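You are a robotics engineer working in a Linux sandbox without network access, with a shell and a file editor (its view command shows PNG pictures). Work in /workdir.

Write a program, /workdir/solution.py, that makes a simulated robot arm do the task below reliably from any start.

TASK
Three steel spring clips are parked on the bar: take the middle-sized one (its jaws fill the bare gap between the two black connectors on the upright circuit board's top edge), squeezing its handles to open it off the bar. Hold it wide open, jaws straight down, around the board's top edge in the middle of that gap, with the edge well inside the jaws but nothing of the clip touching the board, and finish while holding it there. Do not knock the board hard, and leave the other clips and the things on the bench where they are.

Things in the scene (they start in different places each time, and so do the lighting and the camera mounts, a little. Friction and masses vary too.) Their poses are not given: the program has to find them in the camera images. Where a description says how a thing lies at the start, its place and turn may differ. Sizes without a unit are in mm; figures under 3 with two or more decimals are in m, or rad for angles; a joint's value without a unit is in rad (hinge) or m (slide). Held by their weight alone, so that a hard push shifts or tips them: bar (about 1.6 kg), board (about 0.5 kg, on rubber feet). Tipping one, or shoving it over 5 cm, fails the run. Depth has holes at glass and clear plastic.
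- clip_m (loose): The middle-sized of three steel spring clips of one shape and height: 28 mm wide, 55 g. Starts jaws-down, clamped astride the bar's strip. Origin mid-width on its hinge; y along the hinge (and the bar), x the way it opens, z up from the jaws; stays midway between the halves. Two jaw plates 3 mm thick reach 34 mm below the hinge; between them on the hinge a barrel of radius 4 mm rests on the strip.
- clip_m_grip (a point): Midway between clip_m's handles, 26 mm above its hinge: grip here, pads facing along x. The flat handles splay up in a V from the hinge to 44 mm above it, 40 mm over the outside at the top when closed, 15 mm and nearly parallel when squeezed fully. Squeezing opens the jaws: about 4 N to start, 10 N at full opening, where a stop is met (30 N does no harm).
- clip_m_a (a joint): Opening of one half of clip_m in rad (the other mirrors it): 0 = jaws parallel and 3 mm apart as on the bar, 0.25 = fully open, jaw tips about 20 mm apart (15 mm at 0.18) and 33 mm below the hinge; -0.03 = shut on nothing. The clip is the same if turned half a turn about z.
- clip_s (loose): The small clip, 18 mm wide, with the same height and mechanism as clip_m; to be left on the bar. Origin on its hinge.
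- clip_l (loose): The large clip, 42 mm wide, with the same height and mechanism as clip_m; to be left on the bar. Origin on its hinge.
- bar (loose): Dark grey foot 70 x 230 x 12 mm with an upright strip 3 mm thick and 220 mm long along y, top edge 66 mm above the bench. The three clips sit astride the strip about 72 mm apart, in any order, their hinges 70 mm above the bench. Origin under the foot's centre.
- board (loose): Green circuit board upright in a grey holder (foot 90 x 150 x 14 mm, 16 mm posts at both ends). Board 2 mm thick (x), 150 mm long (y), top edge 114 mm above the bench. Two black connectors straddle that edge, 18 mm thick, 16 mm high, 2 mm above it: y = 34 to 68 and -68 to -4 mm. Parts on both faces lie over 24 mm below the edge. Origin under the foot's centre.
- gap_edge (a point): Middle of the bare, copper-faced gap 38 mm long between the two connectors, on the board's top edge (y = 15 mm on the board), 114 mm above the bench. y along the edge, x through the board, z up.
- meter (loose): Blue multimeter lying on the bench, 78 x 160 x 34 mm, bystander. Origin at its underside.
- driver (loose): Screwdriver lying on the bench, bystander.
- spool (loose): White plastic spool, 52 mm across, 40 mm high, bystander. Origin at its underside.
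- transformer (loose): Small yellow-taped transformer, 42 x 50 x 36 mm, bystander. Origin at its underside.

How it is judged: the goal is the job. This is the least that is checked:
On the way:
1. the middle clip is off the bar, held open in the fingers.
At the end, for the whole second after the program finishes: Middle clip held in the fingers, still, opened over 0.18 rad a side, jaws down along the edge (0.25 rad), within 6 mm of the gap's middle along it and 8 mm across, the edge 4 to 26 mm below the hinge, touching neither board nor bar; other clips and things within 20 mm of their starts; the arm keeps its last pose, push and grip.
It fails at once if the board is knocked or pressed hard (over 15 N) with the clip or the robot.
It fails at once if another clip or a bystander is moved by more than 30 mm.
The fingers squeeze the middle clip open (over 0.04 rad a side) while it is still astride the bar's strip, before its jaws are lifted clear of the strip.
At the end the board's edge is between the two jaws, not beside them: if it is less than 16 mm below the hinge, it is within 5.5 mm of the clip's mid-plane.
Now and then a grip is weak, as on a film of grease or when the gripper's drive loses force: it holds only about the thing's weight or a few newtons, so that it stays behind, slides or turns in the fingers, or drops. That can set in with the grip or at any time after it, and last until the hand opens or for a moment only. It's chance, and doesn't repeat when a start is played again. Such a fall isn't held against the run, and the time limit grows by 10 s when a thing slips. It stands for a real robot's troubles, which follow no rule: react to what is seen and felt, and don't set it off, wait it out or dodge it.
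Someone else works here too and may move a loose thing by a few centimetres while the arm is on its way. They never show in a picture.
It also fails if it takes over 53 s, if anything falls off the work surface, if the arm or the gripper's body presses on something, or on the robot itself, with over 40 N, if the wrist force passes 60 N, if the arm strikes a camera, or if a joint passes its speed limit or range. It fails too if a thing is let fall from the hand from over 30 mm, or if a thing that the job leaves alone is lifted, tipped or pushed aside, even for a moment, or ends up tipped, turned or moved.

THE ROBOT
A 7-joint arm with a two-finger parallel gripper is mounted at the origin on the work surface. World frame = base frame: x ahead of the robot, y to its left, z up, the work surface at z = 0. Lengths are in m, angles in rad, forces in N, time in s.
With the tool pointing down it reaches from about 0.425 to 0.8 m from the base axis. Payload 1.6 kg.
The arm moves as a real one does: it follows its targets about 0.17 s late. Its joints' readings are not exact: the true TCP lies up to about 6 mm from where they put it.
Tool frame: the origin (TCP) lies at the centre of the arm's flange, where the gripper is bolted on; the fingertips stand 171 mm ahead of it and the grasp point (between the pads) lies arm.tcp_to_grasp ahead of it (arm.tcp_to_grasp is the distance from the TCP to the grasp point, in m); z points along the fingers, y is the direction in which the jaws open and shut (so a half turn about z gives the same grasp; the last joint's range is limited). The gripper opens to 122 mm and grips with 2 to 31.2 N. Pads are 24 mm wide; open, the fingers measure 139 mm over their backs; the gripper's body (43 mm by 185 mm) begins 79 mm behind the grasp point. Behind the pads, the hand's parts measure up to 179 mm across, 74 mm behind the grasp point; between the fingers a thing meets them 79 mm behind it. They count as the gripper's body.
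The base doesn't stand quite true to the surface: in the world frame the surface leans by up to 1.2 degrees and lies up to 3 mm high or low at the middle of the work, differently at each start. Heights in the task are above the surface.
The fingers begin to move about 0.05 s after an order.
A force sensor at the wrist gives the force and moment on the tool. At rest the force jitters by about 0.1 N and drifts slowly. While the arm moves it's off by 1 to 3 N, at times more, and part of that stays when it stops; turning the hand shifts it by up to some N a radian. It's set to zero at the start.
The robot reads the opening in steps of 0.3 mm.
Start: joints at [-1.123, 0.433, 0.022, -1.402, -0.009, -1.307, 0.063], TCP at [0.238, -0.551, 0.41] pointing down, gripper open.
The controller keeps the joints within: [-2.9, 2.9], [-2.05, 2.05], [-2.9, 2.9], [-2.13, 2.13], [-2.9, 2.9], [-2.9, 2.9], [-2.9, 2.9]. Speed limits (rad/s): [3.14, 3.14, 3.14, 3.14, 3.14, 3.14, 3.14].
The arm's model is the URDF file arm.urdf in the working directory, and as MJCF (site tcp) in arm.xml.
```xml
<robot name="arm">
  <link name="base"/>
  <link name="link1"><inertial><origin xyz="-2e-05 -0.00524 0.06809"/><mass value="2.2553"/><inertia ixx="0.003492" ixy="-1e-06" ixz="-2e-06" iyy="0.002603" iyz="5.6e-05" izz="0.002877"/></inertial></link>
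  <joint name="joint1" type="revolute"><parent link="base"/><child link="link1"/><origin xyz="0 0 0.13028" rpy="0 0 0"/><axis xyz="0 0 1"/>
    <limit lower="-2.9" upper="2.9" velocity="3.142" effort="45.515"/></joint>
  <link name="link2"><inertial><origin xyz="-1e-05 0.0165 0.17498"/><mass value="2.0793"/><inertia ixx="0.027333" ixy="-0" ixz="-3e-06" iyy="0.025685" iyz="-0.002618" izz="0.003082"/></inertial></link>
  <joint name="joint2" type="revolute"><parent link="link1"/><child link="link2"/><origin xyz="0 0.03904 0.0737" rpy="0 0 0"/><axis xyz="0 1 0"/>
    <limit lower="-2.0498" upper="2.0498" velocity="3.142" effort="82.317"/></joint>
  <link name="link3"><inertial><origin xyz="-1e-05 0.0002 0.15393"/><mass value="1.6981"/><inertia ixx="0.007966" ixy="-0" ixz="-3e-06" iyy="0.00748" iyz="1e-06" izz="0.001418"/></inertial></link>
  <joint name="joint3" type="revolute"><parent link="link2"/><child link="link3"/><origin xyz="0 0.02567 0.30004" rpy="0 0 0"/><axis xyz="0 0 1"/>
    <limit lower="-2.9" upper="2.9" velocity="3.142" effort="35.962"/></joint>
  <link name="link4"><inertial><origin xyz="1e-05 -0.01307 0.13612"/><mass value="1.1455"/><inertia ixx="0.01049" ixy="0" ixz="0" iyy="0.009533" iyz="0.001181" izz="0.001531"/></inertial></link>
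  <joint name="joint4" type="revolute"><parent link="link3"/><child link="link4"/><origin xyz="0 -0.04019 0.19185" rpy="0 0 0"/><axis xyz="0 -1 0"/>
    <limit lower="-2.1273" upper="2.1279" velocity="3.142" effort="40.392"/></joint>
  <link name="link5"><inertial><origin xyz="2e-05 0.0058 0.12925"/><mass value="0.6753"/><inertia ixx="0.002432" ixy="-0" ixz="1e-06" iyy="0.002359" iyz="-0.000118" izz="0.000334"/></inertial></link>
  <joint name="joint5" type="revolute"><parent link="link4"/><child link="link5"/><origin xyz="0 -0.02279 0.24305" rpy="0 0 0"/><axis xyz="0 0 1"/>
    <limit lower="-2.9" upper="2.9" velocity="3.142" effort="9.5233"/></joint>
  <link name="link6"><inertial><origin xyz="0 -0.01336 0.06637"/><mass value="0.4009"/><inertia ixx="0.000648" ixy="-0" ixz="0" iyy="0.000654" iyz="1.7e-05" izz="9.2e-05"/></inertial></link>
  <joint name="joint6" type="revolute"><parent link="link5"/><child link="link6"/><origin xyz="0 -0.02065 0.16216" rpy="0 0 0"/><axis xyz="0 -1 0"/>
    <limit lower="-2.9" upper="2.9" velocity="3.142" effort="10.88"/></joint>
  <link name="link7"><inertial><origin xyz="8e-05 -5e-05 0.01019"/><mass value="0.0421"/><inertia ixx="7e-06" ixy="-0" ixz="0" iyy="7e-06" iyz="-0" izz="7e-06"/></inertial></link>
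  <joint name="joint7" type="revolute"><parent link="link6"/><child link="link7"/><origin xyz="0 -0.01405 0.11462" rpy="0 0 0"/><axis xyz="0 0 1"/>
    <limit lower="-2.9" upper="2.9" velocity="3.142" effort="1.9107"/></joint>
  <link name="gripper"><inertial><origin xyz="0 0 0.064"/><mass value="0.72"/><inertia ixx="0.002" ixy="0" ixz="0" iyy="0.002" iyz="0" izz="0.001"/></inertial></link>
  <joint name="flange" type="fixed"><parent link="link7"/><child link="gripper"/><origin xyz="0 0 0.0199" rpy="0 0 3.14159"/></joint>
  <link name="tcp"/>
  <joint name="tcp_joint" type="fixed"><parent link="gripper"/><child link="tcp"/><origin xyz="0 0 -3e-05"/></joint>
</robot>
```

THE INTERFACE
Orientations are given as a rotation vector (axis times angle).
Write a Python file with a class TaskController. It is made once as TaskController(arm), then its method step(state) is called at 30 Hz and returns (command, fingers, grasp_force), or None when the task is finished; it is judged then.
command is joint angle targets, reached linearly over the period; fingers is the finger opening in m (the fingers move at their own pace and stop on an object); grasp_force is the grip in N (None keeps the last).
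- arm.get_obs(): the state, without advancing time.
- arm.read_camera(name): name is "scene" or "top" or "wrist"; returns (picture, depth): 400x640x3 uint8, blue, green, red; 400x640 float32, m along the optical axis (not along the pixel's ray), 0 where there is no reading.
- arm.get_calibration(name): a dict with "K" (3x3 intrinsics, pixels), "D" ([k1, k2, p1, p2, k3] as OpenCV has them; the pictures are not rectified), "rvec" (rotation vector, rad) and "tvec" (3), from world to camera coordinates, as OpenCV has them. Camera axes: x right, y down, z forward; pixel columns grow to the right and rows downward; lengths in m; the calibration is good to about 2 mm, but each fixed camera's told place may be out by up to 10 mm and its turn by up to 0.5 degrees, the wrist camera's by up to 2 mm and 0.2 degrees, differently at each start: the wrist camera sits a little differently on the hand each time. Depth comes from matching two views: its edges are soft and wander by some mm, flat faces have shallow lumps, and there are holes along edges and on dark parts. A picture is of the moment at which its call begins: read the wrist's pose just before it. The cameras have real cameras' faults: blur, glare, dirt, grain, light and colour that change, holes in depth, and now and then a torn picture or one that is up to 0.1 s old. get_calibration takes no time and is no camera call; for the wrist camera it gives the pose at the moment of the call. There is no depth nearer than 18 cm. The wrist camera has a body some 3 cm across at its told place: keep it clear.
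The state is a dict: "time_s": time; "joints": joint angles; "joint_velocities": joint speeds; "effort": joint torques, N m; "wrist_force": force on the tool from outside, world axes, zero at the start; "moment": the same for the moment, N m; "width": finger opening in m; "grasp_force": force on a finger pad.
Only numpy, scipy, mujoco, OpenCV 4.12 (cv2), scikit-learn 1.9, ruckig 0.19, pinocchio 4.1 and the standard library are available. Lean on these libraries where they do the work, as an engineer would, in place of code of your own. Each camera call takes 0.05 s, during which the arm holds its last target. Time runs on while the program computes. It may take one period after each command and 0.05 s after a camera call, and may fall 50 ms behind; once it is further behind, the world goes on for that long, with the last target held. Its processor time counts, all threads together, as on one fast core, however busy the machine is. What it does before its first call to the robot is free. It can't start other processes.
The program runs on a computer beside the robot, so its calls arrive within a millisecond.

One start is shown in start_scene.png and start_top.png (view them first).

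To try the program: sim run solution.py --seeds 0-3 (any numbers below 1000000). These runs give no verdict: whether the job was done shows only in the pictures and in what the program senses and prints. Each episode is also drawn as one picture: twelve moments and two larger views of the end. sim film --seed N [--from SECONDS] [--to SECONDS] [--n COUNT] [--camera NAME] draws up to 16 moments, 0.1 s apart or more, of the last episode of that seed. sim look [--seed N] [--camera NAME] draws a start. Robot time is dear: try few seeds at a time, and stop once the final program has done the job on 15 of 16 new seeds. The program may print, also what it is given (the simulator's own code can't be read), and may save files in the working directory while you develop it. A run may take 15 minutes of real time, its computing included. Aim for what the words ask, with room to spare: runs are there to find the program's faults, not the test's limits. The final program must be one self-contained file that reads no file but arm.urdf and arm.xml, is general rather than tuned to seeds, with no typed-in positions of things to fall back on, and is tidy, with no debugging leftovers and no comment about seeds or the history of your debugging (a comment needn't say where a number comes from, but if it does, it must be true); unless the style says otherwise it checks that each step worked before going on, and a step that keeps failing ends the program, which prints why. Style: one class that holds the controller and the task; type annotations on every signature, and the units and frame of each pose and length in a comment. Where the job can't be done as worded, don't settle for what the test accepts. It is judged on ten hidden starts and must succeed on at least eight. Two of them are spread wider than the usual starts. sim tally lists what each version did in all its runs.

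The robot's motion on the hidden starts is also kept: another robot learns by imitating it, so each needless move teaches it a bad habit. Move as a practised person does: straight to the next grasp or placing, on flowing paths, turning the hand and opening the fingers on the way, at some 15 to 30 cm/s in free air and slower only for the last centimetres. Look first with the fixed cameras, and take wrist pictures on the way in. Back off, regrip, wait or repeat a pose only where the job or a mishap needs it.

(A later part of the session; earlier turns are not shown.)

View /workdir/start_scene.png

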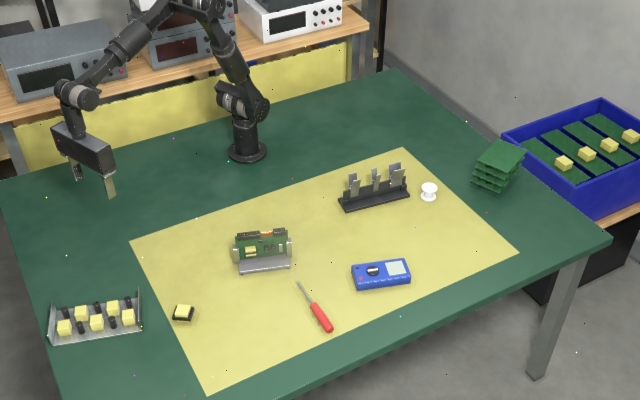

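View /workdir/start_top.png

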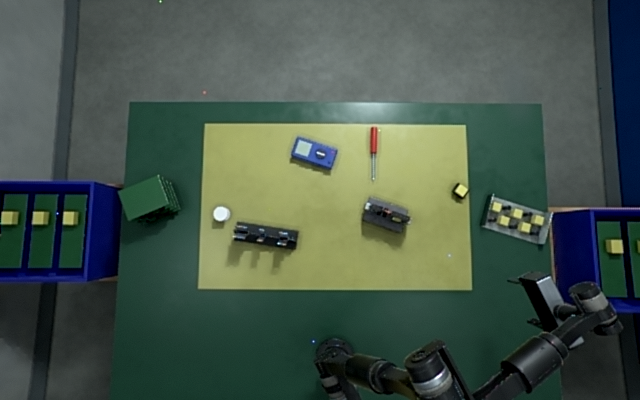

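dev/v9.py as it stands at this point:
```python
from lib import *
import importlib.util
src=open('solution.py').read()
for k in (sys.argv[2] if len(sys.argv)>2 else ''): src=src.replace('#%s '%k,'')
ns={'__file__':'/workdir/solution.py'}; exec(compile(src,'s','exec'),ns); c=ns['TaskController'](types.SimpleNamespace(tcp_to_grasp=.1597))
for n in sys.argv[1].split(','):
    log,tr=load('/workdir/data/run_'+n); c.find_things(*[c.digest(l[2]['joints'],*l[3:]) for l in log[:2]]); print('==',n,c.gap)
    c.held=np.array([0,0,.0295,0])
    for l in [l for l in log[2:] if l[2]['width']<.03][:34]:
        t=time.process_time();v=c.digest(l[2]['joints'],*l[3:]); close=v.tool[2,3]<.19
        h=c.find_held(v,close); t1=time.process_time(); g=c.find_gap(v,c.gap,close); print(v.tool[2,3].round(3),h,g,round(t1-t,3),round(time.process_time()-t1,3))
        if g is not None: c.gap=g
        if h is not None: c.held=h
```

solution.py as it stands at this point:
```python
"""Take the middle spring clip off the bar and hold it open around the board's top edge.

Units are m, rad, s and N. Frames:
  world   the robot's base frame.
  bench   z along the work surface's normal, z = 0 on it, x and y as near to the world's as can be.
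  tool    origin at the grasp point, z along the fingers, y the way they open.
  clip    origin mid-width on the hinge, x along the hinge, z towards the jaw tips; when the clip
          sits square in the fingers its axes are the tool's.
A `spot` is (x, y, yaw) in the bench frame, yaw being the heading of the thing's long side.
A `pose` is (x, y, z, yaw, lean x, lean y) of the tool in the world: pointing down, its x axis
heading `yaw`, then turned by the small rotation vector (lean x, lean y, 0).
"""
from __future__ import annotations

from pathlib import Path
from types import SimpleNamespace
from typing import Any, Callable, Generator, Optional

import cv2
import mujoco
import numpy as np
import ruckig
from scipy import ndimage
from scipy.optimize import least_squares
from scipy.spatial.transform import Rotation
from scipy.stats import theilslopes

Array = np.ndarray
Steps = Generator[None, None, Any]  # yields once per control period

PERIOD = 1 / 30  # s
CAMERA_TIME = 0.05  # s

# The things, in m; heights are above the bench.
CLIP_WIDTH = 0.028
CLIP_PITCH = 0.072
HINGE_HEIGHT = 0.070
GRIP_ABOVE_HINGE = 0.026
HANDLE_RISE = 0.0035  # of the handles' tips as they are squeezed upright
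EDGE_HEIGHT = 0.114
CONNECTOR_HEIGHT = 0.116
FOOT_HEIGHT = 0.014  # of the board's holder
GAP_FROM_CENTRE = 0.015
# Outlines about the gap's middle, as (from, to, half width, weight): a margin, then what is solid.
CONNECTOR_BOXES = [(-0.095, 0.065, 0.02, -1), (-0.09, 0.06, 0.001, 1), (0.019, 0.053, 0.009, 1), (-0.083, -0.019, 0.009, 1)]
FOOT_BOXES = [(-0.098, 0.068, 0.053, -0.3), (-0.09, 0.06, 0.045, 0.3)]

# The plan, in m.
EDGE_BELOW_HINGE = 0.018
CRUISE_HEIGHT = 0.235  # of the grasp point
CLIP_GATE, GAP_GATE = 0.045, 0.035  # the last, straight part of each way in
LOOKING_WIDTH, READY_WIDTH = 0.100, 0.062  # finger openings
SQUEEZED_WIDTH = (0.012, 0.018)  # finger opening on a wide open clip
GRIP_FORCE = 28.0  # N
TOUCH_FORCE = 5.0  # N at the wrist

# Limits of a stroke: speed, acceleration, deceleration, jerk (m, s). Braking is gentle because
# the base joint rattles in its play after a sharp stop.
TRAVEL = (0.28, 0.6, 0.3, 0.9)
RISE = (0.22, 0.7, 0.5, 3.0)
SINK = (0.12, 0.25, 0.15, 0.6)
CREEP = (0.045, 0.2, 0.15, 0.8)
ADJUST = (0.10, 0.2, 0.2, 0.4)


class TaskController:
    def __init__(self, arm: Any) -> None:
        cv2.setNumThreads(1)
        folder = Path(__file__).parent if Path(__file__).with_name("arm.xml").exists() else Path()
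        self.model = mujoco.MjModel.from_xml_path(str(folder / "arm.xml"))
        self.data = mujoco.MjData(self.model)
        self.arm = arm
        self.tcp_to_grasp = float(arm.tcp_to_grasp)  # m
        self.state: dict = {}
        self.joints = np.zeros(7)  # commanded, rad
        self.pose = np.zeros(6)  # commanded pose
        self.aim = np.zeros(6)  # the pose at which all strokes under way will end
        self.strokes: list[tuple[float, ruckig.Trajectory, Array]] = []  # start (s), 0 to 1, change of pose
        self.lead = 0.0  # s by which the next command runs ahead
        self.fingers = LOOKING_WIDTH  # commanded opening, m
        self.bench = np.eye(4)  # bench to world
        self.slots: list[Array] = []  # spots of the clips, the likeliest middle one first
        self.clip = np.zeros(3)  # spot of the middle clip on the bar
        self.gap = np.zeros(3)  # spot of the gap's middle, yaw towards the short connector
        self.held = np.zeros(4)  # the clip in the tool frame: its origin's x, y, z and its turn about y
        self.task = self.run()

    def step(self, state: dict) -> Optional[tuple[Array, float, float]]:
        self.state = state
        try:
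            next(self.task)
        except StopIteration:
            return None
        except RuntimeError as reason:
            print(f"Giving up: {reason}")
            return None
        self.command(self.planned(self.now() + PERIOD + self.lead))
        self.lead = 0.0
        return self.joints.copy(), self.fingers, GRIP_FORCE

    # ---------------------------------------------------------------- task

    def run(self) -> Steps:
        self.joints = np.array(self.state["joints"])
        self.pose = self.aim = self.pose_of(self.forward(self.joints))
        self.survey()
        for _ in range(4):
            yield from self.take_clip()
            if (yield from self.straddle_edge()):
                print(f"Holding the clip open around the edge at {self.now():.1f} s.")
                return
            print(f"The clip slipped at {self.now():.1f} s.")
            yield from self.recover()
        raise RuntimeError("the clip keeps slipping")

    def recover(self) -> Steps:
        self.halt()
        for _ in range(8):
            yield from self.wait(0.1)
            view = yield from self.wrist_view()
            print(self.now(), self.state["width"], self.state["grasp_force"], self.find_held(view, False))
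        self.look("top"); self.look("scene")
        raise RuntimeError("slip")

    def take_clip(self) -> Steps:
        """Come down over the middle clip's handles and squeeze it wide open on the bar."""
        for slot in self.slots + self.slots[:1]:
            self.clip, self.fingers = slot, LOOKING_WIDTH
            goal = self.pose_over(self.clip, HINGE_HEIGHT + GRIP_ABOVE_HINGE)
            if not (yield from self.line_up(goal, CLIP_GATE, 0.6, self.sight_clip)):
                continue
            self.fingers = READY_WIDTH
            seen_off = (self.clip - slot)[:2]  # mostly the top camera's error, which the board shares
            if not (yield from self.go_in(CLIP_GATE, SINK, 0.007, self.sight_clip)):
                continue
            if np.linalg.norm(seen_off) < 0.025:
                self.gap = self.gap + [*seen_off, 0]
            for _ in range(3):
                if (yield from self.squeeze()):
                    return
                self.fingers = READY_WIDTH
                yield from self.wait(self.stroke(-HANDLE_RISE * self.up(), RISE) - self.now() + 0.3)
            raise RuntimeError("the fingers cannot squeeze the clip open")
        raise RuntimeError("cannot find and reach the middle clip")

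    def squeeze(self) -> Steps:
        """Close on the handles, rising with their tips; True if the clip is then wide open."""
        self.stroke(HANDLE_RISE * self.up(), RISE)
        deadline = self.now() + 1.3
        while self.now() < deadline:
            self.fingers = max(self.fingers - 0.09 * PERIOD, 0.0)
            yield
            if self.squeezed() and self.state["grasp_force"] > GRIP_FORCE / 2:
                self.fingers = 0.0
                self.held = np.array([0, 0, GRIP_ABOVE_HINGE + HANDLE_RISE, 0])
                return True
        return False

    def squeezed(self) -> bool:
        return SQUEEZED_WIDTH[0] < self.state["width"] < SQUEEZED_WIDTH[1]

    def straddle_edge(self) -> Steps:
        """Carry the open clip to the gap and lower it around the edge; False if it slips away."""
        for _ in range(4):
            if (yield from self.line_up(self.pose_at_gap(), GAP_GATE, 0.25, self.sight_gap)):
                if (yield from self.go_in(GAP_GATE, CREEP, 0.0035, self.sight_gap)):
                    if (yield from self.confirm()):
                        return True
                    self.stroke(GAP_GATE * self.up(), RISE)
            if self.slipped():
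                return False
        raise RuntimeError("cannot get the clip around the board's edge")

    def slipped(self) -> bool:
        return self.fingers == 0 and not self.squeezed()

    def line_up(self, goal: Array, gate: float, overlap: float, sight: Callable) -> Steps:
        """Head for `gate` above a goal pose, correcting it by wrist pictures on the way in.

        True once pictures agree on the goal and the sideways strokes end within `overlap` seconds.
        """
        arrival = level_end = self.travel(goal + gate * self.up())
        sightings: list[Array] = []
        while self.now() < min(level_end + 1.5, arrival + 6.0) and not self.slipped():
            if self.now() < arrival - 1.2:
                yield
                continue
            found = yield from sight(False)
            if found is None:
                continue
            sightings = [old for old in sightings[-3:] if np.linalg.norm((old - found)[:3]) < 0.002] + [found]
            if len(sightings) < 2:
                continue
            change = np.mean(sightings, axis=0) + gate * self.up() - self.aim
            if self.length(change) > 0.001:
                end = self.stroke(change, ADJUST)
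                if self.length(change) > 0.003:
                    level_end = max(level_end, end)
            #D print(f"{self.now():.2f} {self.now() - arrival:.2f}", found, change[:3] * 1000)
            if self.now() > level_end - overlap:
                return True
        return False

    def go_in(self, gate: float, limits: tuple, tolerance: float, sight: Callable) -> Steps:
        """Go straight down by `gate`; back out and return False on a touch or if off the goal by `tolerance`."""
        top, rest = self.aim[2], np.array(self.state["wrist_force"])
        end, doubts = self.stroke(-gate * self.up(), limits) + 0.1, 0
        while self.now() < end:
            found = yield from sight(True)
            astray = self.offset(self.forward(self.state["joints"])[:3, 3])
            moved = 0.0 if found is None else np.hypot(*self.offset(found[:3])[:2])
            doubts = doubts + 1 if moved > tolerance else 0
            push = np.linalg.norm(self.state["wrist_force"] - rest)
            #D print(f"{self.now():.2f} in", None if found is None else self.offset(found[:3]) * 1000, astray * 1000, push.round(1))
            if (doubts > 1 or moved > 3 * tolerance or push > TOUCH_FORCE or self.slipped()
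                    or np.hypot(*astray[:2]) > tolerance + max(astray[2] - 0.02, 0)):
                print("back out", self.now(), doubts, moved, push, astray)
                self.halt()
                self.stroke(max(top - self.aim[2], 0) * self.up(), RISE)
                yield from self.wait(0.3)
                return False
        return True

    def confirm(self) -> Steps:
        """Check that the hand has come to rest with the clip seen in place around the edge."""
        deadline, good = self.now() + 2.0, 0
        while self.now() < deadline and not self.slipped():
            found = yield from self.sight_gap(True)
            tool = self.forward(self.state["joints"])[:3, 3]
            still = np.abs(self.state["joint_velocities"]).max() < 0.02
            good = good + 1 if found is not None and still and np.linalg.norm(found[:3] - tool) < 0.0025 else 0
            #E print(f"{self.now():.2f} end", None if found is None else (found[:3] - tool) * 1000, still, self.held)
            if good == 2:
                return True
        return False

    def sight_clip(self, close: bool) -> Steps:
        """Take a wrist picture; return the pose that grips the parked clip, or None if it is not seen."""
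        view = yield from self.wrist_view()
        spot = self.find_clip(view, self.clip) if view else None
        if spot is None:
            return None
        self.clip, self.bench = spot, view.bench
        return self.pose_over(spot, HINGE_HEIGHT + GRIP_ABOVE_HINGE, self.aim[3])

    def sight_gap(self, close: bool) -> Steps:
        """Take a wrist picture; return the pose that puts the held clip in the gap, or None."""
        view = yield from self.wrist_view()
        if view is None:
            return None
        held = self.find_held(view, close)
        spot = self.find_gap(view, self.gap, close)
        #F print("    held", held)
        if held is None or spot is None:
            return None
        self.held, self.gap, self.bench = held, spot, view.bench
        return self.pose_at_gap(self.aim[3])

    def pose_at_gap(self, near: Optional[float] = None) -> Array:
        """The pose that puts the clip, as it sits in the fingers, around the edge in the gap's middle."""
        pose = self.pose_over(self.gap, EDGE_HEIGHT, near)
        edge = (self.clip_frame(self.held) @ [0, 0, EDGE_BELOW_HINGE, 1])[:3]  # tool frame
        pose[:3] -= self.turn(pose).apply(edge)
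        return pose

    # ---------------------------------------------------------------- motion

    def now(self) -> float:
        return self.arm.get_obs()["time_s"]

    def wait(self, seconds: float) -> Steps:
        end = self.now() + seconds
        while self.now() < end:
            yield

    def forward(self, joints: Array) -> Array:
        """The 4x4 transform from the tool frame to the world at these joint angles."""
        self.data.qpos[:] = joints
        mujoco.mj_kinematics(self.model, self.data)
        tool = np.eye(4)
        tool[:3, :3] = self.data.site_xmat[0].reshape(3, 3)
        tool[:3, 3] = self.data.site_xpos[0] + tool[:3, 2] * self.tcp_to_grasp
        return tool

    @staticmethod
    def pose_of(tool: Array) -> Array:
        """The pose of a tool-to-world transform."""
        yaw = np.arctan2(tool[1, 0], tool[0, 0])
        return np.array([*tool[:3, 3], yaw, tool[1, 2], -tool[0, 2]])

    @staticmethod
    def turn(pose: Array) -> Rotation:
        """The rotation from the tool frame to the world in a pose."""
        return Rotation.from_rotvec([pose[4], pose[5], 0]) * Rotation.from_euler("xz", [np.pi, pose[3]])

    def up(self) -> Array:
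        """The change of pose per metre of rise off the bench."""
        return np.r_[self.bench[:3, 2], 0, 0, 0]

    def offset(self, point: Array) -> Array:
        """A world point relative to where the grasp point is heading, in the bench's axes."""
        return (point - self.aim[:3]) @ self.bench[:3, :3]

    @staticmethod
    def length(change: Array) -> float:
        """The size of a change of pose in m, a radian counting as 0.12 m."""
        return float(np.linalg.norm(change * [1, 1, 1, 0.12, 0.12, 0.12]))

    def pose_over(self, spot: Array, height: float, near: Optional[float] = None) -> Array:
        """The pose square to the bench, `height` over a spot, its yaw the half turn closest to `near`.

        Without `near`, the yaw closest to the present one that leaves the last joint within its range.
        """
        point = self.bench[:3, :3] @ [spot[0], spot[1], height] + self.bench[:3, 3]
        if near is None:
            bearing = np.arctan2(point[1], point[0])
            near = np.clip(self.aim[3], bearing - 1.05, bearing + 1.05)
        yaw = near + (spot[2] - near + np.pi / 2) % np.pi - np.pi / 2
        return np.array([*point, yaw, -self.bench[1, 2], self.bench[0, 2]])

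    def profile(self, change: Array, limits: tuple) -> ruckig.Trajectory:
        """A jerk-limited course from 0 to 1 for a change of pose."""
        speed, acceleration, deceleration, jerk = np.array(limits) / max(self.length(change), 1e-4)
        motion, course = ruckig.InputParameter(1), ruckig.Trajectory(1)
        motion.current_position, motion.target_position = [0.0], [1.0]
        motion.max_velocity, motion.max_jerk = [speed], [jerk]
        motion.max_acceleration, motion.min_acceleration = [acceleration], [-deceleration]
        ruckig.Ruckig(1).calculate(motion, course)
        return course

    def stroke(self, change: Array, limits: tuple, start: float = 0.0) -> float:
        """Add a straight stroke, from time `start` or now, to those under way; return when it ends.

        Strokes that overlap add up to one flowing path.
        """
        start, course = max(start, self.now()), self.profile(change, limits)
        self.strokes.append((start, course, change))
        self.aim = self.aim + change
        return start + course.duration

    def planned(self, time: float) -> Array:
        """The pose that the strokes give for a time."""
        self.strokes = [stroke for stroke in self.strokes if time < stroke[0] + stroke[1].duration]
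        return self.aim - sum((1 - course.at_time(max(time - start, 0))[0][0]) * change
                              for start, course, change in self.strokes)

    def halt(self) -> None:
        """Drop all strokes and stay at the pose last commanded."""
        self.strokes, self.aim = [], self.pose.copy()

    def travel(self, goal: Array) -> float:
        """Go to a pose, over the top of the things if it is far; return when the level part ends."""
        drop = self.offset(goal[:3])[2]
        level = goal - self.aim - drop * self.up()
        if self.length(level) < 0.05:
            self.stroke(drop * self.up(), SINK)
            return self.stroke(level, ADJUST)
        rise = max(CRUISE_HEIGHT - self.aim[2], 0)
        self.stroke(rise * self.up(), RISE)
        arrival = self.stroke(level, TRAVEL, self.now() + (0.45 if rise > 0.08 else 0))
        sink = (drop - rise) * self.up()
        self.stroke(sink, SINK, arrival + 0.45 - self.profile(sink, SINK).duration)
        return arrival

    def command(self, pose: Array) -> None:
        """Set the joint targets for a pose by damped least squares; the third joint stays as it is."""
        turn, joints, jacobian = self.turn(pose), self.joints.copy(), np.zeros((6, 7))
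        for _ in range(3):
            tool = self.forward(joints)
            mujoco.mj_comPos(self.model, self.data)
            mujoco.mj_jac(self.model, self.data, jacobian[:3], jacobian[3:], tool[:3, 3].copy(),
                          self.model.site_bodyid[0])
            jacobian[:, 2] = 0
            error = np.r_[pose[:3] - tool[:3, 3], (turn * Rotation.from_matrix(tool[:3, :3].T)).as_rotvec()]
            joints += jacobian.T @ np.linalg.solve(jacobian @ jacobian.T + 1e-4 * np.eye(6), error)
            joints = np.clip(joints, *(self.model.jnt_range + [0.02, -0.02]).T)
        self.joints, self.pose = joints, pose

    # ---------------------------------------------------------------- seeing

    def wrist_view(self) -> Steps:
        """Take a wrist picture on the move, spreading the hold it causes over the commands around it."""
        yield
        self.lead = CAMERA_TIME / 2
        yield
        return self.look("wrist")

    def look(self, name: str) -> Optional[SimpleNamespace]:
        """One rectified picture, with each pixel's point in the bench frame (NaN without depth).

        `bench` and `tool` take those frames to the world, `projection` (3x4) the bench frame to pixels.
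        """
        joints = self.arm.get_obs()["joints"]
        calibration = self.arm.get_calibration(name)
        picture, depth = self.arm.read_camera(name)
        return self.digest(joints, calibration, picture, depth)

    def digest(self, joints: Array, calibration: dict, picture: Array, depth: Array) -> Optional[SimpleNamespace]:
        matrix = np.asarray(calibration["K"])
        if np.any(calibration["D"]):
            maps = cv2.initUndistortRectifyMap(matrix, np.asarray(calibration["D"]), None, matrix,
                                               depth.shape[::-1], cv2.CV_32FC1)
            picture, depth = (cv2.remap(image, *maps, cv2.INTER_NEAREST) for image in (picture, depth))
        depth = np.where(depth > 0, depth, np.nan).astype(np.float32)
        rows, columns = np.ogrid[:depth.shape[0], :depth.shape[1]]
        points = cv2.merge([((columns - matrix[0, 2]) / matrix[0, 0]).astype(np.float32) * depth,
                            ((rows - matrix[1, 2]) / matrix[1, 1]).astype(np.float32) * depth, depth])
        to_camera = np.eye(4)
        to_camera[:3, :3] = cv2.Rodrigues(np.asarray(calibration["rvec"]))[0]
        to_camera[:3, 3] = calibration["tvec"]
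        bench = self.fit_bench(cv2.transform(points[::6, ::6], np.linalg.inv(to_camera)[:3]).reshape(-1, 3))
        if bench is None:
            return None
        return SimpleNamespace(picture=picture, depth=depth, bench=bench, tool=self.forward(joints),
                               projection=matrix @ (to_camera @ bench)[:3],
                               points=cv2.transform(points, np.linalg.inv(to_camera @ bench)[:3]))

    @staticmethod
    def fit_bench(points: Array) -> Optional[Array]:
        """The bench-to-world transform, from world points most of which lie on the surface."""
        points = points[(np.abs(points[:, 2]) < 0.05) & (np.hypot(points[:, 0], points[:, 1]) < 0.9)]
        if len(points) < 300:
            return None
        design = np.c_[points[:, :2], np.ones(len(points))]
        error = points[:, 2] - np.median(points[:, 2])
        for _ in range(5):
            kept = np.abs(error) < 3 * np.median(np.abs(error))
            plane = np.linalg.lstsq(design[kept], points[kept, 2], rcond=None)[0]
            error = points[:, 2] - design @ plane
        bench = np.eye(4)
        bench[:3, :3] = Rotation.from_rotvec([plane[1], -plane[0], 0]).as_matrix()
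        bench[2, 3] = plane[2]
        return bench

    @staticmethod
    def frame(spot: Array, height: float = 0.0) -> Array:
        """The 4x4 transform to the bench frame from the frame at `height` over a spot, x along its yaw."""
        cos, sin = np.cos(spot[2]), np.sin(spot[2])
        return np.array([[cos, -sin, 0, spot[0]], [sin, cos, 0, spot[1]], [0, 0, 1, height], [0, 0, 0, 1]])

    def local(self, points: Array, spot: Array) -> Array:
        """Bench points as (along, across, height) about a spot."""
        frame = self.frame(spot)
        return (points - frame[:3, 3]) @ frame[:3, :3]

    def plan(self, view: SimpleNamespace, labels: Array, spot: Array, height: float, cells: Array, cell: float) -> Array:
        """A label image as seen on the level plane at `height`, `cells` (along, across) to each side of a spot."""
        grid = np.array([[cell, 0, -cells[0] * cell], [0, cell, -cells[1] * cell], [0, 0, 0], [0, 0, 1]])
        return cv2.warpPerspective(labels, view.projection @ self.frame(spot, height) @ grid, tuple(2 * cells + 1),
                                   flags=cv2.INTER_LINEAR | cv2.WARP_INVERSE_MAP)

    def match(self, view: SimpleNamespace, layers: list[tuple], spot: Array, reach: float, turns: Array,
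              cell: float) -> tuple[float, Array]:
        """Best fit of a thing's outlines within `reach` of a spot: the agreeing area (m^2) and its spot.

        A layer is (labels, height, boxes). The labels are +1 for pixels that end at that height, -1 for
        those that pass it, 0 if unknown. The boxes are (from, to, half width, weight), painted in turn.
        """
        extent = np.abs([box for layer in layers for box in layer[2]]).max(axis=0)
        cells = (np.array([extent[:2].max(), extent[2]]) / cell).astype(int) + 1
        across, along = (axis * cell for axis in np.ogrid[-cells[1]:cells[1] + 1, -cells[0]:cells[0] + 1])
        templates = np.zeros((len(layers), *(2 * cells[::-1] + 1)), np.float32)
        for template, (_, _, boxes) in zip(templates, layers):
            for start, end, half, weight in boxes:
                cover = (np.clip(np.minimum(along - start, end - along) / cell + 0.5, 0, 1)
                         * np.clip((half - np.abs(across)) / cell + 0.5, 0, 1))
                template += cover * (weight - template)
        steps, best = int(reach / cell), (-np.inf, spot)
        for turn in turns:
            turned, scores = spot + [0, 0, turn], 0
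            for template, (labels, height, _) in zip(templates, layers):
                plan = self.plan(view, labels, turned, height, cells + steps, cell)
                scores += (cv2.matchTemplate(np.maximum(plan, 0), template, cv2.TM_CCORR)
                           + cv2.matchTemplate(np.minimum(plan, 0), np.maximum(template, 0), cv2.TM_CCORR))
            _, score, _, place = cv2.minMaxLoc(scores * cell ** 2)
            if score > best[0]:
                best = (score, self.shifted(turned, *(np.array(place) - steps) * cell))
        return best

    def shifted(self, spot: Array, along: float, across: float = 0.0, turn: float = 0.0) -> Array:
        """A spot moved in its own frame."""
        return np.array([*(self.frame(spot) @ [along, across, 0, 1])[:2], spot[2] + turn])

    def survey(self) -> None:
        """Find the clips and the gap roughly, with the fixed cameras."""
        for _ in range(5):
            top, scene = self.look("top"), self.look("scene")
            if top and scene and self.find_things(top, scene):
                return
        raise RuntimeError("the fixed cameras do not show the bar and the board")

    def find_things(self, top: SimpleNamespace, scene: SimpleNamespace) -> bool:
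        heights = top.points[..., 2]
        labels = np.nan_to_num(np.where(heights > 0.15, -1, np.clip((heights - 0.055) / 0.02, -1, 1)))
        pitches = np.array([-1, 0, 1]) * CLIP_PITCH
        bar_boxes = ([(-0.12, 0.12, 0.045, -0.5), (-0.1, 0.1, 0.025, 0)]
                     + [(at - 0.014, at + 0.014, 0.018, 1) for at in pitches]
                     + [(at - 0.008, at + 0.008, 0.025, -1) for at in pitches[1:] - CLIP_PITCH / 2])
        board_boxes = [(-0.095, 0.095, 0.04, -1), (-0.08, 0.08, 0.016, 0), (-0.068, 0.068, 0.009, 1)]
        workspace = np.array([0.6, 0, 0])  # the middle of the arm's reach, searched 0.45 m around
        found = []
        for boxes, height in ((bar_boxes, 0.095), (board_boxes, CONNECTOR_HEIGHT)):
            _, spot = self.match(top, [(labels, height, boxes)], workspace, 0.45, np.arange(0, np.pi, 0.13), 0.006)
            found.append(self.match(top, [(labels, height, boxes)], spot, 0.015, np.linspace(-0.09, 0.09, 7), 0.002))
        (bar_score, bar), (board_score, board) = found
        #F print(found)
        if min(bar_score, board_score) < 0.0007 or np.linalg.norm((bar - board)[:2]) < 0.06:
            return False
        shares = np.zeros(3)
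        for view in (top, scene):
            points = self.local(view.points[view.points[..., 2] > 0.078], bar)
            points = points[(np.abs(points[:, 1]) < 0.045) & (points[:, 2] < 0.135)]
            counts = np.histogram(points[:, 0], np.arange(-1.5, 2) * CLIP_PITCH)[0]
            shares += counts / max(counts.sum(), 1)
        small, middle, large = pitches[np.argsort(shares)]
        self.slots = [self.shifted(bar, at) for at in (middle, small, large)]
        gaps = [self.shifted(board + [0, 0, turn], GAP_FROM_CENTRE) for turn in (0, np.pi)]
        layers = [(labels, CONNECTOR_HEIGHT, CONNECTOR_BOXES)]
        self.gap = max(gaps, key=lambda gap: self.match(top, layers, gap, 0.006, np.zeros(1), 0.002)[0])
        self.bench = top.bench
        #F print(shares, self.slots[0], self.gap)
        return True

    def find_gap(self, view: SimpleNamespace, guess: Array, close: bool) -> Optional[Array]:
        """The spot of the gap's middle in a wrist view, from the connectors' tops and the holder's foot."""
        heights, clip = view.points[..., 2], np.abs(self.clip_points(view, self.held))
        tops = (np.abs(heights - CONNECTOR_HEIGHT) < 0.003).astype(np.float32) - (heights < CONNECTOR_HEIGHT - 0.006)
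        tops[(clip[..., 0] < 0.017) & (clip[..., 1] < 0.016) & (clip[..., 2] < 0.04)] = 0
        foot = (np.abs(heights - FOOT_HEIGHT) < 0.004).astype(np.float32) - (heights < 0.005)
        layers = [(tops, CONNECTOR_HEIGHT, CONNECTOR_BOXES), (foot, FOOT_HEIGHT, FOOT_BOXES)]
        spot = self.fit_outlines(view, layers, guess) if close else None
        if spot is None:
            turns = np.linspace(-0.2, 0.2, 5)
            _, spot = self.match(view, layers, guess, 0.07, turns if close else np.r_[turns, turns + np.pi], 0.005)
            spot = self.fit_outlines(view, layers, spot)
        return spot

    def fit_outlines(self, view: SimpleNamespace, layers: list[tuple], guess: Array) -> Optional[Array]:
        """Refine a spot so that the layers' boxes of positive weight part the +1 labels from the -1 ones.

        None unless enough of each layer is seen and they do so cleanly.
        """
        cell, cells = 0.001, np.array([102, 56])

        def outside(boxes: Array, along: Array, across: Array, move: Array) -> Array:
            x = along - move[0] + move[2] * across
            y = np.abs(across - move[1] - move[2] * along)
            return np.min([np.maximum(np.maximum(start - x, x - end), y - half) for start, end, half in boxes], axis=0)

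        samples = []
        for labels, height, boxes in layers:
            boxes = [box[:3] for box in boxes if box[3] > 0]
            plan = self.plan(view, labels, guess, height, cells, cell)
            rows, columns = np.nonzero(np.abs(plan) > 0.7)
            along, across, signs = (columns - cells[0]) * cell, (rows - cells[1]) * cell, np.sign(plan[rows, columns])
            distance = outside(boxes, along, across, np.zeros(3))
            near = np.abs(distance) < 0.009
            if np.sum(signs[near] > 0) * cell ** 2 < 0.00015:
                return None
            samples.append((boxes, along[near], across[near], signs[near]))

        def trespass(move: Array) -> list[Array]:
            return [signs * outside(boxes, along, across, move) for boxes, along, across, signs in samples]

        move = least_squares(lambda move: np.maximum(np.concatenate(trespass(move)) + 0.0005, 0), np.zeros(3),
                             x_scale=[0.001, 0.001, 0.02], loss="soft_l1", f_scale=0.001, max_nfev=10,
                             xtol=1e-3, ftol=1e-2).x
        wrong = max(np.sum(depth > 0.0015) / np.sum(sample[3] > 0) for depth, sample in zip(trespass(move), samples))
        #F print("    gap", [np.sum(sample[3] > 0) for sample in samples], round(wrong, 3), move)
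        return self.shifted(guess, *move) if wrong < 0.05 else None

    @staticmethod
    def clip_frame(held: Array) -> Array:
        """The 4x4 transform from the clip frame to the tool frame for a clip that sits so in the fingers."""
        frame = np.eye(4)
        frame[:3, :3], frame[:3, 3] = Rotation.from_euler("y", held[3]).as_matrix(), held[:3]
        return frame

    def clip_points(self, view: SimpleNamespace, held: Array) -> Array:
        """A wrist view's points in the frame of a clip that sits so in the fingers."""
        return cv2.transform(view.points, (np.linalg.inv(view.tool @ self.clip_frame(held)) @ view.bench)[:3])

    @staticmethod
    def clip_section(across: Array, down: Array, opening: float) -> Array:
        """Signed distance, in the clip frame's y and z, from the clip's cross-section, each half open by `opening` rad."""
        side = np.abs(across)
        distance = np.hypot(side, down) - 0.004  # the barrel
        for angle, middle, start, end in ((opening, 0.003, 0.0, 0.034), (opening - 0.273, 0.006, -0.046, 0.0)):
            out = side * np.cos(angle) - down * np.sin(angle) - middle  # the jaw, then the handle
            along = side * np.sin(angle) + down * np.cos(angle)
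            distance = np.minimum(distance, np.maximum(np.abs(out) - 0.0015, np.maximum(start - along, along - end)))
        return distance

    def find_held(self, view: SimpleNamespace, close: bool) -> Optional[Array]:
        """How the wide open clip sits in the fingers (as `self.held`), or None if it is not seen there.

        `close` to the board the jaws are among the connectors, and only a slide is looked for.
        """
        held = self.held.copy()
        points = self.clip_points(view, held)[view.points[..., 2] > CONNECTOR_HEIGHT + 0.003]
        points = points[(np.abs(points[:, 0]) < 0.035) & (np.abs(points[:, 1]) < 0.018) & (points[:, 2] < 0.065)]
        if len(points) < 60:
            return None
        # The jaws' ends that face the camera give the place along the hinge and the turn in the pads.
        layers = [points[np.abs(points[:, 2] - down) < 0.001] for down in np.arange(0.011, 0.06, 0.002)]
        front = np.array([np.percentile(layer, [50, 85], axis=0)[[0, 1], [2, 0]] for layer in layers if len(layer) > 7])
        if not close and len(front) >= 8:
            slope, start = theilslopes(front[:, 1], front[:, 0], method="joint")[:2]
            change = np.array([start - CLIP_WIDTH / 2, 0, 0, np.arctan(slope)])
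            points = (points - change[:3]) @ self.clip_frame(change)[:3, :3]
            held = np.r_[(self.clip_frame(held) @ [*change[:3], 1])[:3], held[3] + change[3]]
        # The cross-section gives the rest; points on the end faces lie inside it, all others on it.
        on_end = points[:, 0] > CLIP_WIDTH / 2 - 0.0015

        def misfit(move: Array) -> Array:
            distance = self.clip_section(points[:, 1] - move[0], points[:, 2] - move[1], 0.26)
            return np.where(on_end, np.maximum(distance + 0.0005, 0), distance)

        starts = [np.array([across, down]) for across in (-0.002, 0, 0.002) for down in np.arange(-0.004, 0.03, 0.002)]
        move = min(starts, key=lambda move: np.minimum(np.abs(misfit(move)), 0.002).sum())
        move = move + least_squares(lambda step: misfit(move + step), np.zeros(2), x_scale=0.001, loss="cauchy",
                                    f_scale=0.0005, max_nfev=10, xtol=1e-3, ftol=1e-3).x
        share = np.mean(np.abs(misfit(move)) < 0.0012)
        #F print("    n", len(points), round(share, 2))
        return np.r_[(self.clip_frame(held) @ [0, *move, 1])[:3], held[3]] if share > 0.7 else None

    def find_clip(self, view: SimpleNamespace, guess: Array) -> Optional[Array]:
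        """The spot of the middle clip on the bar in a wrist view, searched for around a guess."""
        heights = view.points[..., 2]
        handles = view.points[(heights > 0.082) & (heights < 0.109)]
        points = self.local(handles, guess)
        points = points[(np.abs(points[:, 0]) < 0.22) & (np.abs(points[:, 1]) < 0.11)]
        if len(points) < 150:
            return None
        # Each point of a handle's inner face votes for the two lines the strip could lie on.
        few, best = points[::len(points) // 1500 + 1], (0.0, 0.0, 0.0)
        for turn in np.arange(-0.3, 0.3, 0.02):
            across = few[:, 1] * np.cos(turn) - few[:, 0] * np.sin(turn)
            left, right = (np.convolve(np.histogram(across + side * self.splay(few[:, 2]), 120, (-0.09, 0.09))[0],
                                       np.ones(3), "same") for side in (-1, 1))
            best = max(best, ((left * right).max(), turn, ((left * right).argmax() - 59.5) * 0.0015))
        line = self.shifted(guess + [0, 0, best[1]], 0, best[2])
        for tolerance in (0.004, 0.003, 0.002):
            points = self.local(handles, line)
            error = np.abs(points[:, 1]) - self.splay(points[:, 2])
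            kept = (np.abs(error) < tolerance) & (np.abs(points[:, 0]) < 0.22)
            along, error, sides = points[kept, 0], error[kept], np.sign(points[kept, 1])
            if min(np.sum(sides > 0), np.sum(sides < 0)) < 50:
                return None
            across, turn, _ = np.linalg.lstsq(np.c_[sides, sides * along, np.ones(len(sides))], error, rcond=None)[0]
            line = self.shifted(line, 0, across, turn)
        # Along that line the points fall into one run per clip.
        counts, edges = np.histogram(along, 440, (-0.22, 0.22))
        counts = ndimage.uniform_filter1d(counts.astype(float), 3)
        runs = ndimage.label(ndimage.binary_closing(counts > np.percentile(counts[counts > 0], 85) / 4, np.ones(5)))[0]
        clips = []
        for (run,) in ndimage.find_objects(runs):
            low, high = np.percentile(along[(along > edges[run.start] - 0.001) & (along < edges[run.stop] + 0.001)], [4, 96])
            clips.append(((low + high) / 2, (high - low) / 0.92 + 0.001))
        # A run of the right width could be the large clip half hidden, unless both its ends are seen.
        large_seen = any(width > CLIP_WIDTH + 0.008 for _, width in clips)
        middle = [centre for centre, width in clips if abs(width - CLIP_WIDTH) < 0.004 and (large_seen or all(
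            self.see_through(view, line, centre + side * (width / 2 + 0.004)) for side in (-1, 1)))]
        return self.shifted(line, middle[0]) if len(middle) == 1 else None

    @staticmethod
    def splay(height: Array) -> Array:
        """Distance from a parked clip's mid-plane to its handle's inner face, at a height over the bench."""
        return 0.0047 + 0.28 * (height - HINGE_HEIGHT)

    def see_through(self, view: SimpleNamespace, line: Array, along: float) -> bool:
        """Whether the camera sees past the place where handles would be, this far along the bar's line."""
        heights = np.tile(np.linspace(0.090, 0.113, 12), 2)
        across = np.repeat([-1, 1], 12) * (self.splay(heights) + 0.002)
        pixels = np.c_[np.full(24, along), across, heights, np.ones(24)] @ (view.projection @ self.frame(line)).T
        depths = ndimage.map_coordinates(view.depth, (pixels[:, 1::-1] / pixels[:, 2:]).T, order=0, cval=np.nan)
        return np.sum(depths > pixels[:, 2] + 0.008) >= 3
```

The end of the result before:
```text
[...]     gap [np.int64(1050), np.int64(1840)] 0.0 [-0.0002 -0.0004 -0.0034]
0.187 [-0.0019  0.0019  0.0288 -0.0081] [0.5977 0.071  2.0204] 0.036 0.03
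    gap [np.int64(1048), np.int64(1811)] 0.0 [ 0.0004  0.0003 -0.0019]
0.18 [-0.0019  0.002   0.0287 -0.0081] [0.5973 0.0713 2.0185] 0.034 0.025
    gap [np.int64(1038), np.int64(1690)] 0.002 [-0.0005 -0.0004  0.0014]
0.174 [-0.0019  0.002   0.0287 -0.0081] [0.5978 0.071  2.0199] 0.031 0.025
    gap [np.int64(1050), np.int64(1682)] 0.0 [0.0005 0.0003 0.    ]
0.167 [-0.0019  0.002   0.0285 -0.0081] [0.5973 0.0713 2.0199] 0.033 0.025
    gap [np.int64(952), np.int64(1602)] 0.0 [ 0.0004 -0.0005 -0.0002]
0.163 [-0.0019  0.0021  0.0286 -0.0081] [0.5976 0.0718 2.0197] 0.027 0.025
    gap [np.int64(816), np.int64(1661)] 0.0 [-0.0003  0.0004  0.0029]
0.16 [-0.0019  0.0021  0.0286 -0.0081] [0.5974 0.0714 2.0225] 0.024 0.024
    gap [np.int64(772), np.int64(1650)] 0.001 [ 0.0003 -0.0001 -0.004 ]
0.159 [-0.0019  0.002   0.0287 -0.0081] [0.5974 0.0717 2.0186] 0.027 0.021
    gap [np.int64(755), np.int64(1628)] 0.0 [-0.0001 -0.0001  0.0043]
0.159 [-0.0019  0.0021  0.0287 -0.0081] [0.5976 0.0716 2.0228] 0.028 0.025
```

```bash
cd /workdir; python3 - <<'E'
s=open('solution.py').read()
a=s.index('        spot = self.fit_outlines(view, layers, guess) if close'); b=s.index('    @staticmethod\n    def clip_frame(')
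s=s[:a]+'''        spot = self.fit_outlines(view, layers, guess)
        if spot is None:
            turns = np.array([-0.16, 0, 0.16])
            _, spot = self.match(view, layers, guess, 0.07, turns if close else np.r_[turns, turns + np.pi], 0.005)
            spot = self.fit_outlines(view, layers, spot)
        return spot

    def fit_outlines(self, view: SimpleNamespace, layers: list[tuple], guess: Array) -> Optional[Array]:
        """Refine a spot so that the layers' boxes of positive weight part the +1 labels from the -1 ones.

        None unless enough of each layer is seen and they do so cleanly.
        """
        cell, cells = 0.001, np.array([102, 56])

        def trespass(boxes: list[tuple], along: Array, across: Array, sign: int, move: Array) -> Array:
            x = along - move[0] + move[2] * across
            y = np.abs(across - move[1] - move[2] * along)
            return sign * np.min([np.maximum(np.maximum(start - x, x - end), y - half)
                                  for start, end, half, _ in boxes], axis=0)

        samples = []
        for labels, height, boxes in layers:
            plan = self.plan(view, labels, guess, height, cells, cell)
            for sign in (1, -1):  # depth may miss a box as thin as the bare edge, so -1 is allowed there
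                solid = [box for box in boxes if box[3] > 0 and (sign > 0 or box[2] > 0.002)]
                along, across = (np.argwhere(sign * plan > 0.7)[:, ::-1] - cells).T * cell
                near = np.abs(trespass(solid, along, across, sign, np.zeros(3))) < 0.009
                samples.append((solid, along[near], across[near], sign))
        seen = np.array([len(sample[1]) for sample in samples[::2]])
        if seen.min() * cell ** 2 < 0.00015:
            return None
        move = least_squares(lambda move: np.maximum(np.concatenate([trespass(*s, move) for s in samples]) + 0.0005, 0),
                             np.zeros(3), x_scale=[0.001, 0.001, 0.02], loss="soft_l1", f_scale=0.001, max_nfev=12,
                             xtol=1e-3, ftol=1e-2).x
        wrong = np.reshape([np.sum(trespass(*sample, move) > 0.0015) for sample in samples], (-1, 2)).sum(axis=1)
        #F print("    gap", seen, wrong / seen, move)
        return self.shifted(guess, *move) if np.all(wrong < 0.04 * seen) else None

'''+s[b:]
open('solution.py','w').write(s)
E
python3 dev/v9.py 17807085,17548006 F | grep -v '  n ' | awk 'NR<34 || NR>70' | head -100
```

```text
[(0.002032006159424782, array([0.4617, 0.2899, 1.04  ])), (0.001866028062067926, array([ 0.4349, -0.2667,  1.17  ]))]
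[1.0896 0.3297 0.5806] [0.4982 0.352  1.04  ] [ 0.4407 -0.2529  1.17  ]
== 17807085 [ 0.4407 -0.2529  1.17  ]
    gap [ 385 2120] [0.026  0.0175] [-0.0016 -0.0131 -0.055 ]
0.242 [ 0.001   0.0018  0.0299 -0.0274] [ 0.4522 -0.2594  1.115 ] 0.049 0.047
    gap [ 760 1817] [0.0053 0.0204] [-0.0032 -0.0012  0.0334]
0.243 [ 0.0011  0.0018  0.0296 -0.04  ] [ 0.4519 -0.2628  1.1484] 0.037 0.035
    gap [ 784 1606] [0.     0.0081] [-0.001  -0.0001  0.0051]
0.244 [ 0.0011  0.002   0.0298 -0.0335] [ 0.4516 -0.2638  1.1536] 0.042 0.026
    gap [ 420 1907] [0.     0.0058] [-0.0006 -0.0005 -0.0021]
0.245 [ 0.0013  0.0018  0.0298 -0.0414] [ 0.4518 -0.2645  1.1514] 0.043 0.032
    gap [ 377 1947] [0.     0.0098] [ 0.0006  0.0001 -0.0087]
0.245 [ 0.0018  0.0018  0.0296 -0.0728] [ 0.452  -0.2639  1.1427] 0.041 0.029
    gap [ 316 2151] [0.     0.0121] [-0.0111 -0.0039  0.0064]
0.244 [ 0.0023  0.0016  0.0295 -0.1044] [ 0.451  -0.2756  1.1491] 0.041 0.051
    gap [ 483 2162] [0. 0.] [ 0.0105  0.0036 -0.0012]
0.241 [ 0.0018  0.0018  0.0297 -0.0624] [ 0.4519 -0.2645  1.1479] 0.043 0.045
    gap [ 520 2307] [0.     0.0013] [-0.0003 -0.0001 -0.0041]
0.234 [ 0.0007  0.0018  0.0301 -0.0153] [ 0.452  -0.2648  1.1439] 0.038 0.027
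    gap [ 550 2365] [0.     0.0004] [-0.0002  0.0001  0.0075]
0.227 [ 0.0015  0.0018  0.0297 -0.0629] [ 0.4518 -0.2649  1.1514] 0.04 0.026
    gap [ 549 2251] [0. 0.] [-0.0002 -0.0004  0.0028]
0.22 [ 0.0011  0.0018  0.0298 -0.0385] [ 0.4521 -0.2652  1.1542] 0.037 0.03
    gap [ 553 2175] [0.     0.0005] [0.0001 0.0005 0.0001]
0.211 [ 0.0007  0.0018  0.03   -0.0199] [ 0.4517 -0.2649  1.1543] 0.038 0.03
    gap [ 554 2186] [0.     0.0014] [-0.0002 -0.     -0.0046]
0.204 [ 0.0006  0.0018  0.03   -0.0076] [ 0.4516 -0.2651  1.1497] 0.037 0.026
    gap [ 547 2169] [0.     0.0005] [ 0.0001 -0.0001  0.0048]
0.2 [ 0.0006  0.0018  0.0299 -0.0136] [ 0.4517 -0.265   1.1545] 0.037 0.025
    gap [ 564 2077] [0. 0.] [-0.      0.0003 -0.0017]
0.197 [ 0.0009  0.0018  0.0299 -0.0329] [ 0.4515 -0.2649  1.1528] 0.036 0.026
    gap [ 553 2098] [0.     0.0005] [ 0.0004 -0.0003 -0.0001]
0.196 [ 0.0009  0.0017  0.0298 -0.0247] [ 0.4519 -0.2647  1.1526] 0.037 0.025
0.194 [ 0.0009  0.0018  0.0298 -0.0291] [ 0.452  -0.265   1.1556] 0.038 0.03
[(0.0015566392103210092, array([0.4016, 0.3416, 1.85  ])), (0.0018594288267195225, array([ 0.5552, -0.1451,  1.46  ]))]
[1.064  0.7281 0.2079] [0.4016 0.3416 1.85  ] [ 0.5568 -0.1302  1.46  ]
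== 17548006 [ 0.5568 -0.1302  1.46  ]
0.239 [-0.0024  0.0002  0.0297 -0.0281] None 0.042 0.04
    gap [462 572] [0.     0.0035] [-0.004  -0.0003 -0.0224]
0.239 [-0.0024  0.0003  0.0296 -0.0234] [ 0.5567 -0.1343  1.4376] 0.039 0.031
    gap [611 955] [0.     0.0052] [-0.0007  0.0004 -0.0144]
0.239 [-0.002   0.0004  0.0296 -0.0409] [ 0.5562 -0.1349  1.4232] 0.038 0.024
    gap [ 916 1339] [0.     0.0022] [-0.0001 -0.0002  0.0006]
0.24 [-0.0022  0.0003  0.0296 -0.0282] [ 0.5564 -0.135   1.4239] 0.038 0.026
    gap [1221 1718] [0. 0.] [-0.0004 -0.0001 -0.0068]
0.24 [-0.0017  0.0003  0.0296 -0.0506] [ 0.5564 -0.1354  1.4171] 0.037 0.031
    gap [1572 2003] [0. 0.] [ 0.0007 -0.0001  0.0039]
0.239 [-0.0019  0.0004  0.0294 -0.0459] [ 0.5566 -0.1347  1.421 ] 0.038 0.028
    gap [1385 2045] [0. 0.] [-0.0001 -0.0003 -0.0046]
0.237 [-0.0019  0.0003  0.0295 -0.0511] [ 0.5569 -0.1349  1.4164] 0.038 0.037
    gap [1165 2283] [0. 0.] [0.0004 0.0002 0.0028]
0.232 [-0.0024  0.0002  0.0298 -0.0174] [ 0.5568 -0.1345  1.4192] 0.041 0.029
    gap [1055 2221] [0.0009 0.0005] [ 0.0001 -0.0003  0.0004]
0.226 [-0.0021  0.0004  0.0296 -0.0348] [ 0.5571 -0.1344  1.4196] 0.038 0.032
    gap [1029 2265] [0. 0.] [0.0001 0.0003 0.0001]
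0.22 [-0.0025  0.0003  0.0298 -0.0093] [ 0.5568 -0.1343  1.4197] 0.037 0.032
    gap [1017 2215] [0.     0.0005] [ 0.     -0.0005 -0.0006]
0.214 [-0.0029  0.0004  0.03    0.0016] [ 0.5573 -0.1344  1.4191] 0.041 0.032
    gap [1001 2269] [0.     0.0009] [-0.0005  0.0001 -0.0018]
0.209 [-0.0028  0.0003  0.0299 -0.0012] [ 0.5571 -0.1348  1.4173] 0.038 0.032
    gap [1025 2260] [0. 0.] [-0.0005  0.0004 -0.0045]
0.203 [-0.0028  0.0004  0.0299  0.0026] [ 0.5566 -0.1353  1.4129] 0.037 0.033
    gap [1022  669] [0.    0.006] [ 0.0145 -0.0076  0.0017]
0.199 [-0.0021  0.0004  0.0298 -0.0371] [ 0.5664 -0.1222  1.4146] 0.04 0.062
    gap [1012 1599] [0.     0.0006] [ 0.0004 -0.0003 -0.0004]
0.194 [-0.002   0.0004  0.0298 -0.0433] [ 0.5668 -0.1218  1.4142] 0.039 0.03
    gap [1007 1634] [0.     0.0012] [ 0.0002  0.0002 -0.0041]
0.194 [-0.0013  0.0004  0.0295 -0.0786] [ 0.5666 -0.1216  1.4101] 0.04 0.031
    gap [ 997 1583] [0. 0.] [-0.0003 -0.0002  0.0043]
0.195 [-0.0022  0.0002  0.0297 -0.0364] [ 0.5667 -0.122   1.4144] 0.038 0.03
    gap [1021 1614] [0. 0.] [ 0.0003 -0.0001 -0.0023]
0.196 [-0.0018  0.0003  0.0295 -0.0594] [ 0.5668 -0.1217  1.4121] 0.039 0.033
    gap [1013 1689] [0.     0.0006] [-0.0004  0.0004  0.003 ]
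0.197 [-0.0024  0.0003  0.0298 -0.0253] [ 0.5664 -0.122   1.4151] 0.041 0.031
    gap [1013 1677] [0. 0.] [ 0.0008 -0.0003  0.0027]
0.199 [-0.0024  0.0004  0.0298 -0.0147] [ 0.5668 -0.1212  1.4178] 0.037 0.027
    gap [1034 1826] [0. 0.] [-0.0008  0.0005  0.0018]
0.199 [-0.0027  0.0004  0.03    0.0026] [ 0.5661 -0.122   1.4197] 0.041 0.028
    gap [1019 1868] [0.     0.0005] [ 0.0001 -0.0003 -0.0034]
0.199 [-0.0026  0.0005  0.0298 -0.0011] [ 0.5665 -0.1219  1.4163] 0.037 0.028
    gap [1026 1944] [0. 0.] [-0.0002  0.0002  0.004 ]
0.198 [-0.0027  0.0002  0.03    0.0003] [ 0.5662 -0.122   1.4203] 0.037 0.027
    gap [1019 1966] [0.     0.0005] [ 0.0003 -0.0003 -0.0062]
0.198 [-0.0022  0.0001  0.0297 -0.0272] [ 0.5666 -0.1218  1.4141] 0.04 0.032
    gap [1041 2003] [0.     0.0005] [0.     0.0002 0.005 ]
0.197 [-0.0027  0.0003  0.0299 -0.0061] [ 0.5663 -0.1217  1.4192] 0.041 0.028
    gap [1032 1950] [0.     0.0005] [-0.0002 -0.0001 -0.0025]
0.196 [-0.0027  0.0004  0.03   -0.0066] [ 0.5664 -0.122   1.4167] 0.039 0.034
    gap [1013 1951] [0. 0.] [ 0.0001 -0.0009 -0.0028]
0.193 [-0.0026  0.0003  0.0298 -0.0128] [ 0.5673 -0.122   1.414 ] 0.042 0.033
    gap [1030 1897] [0.     0.0016] [-0.0003  0.0006  0.0036]
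0.187 [-0.0026  0.0003  0.0298 -0.0128] [ 0.5666 -0.1221  1.4176] 0.035 0.034
    gap [1027 1791] [0.     0.0011] [0.0002 0.0003 0.0047]
0.181 [-0.0026  0.0002  0.03   -0.0128] [ 0.5663 -0.1219  1.4222] 0.036 0.026
    gap [1017 1665] [0. 0.] [ 0.0002 -0.0004 -0.0035]
0.176 [-0.0026  0.0003  0.0299 -0.0128] [ 0.5668 -0.1217  1.4188] 0.034 0.032
    gap [1027 1661] [0. 0.] [-0.      0.      0.0003]
0.171 [-0.0026  0.0006  0.0299 -0.0128] [ 0.5667 -0.1217  1.419 ] 0.036 0.024
    gap [1028 1626] [0. 0.] [-0.0001 -0.     -0.0037]
0.166 [-0.0026  0.0007  0.0298 -0.0128] [ 0.5667 -0.1218  1.4153] 0.032 0.031
```

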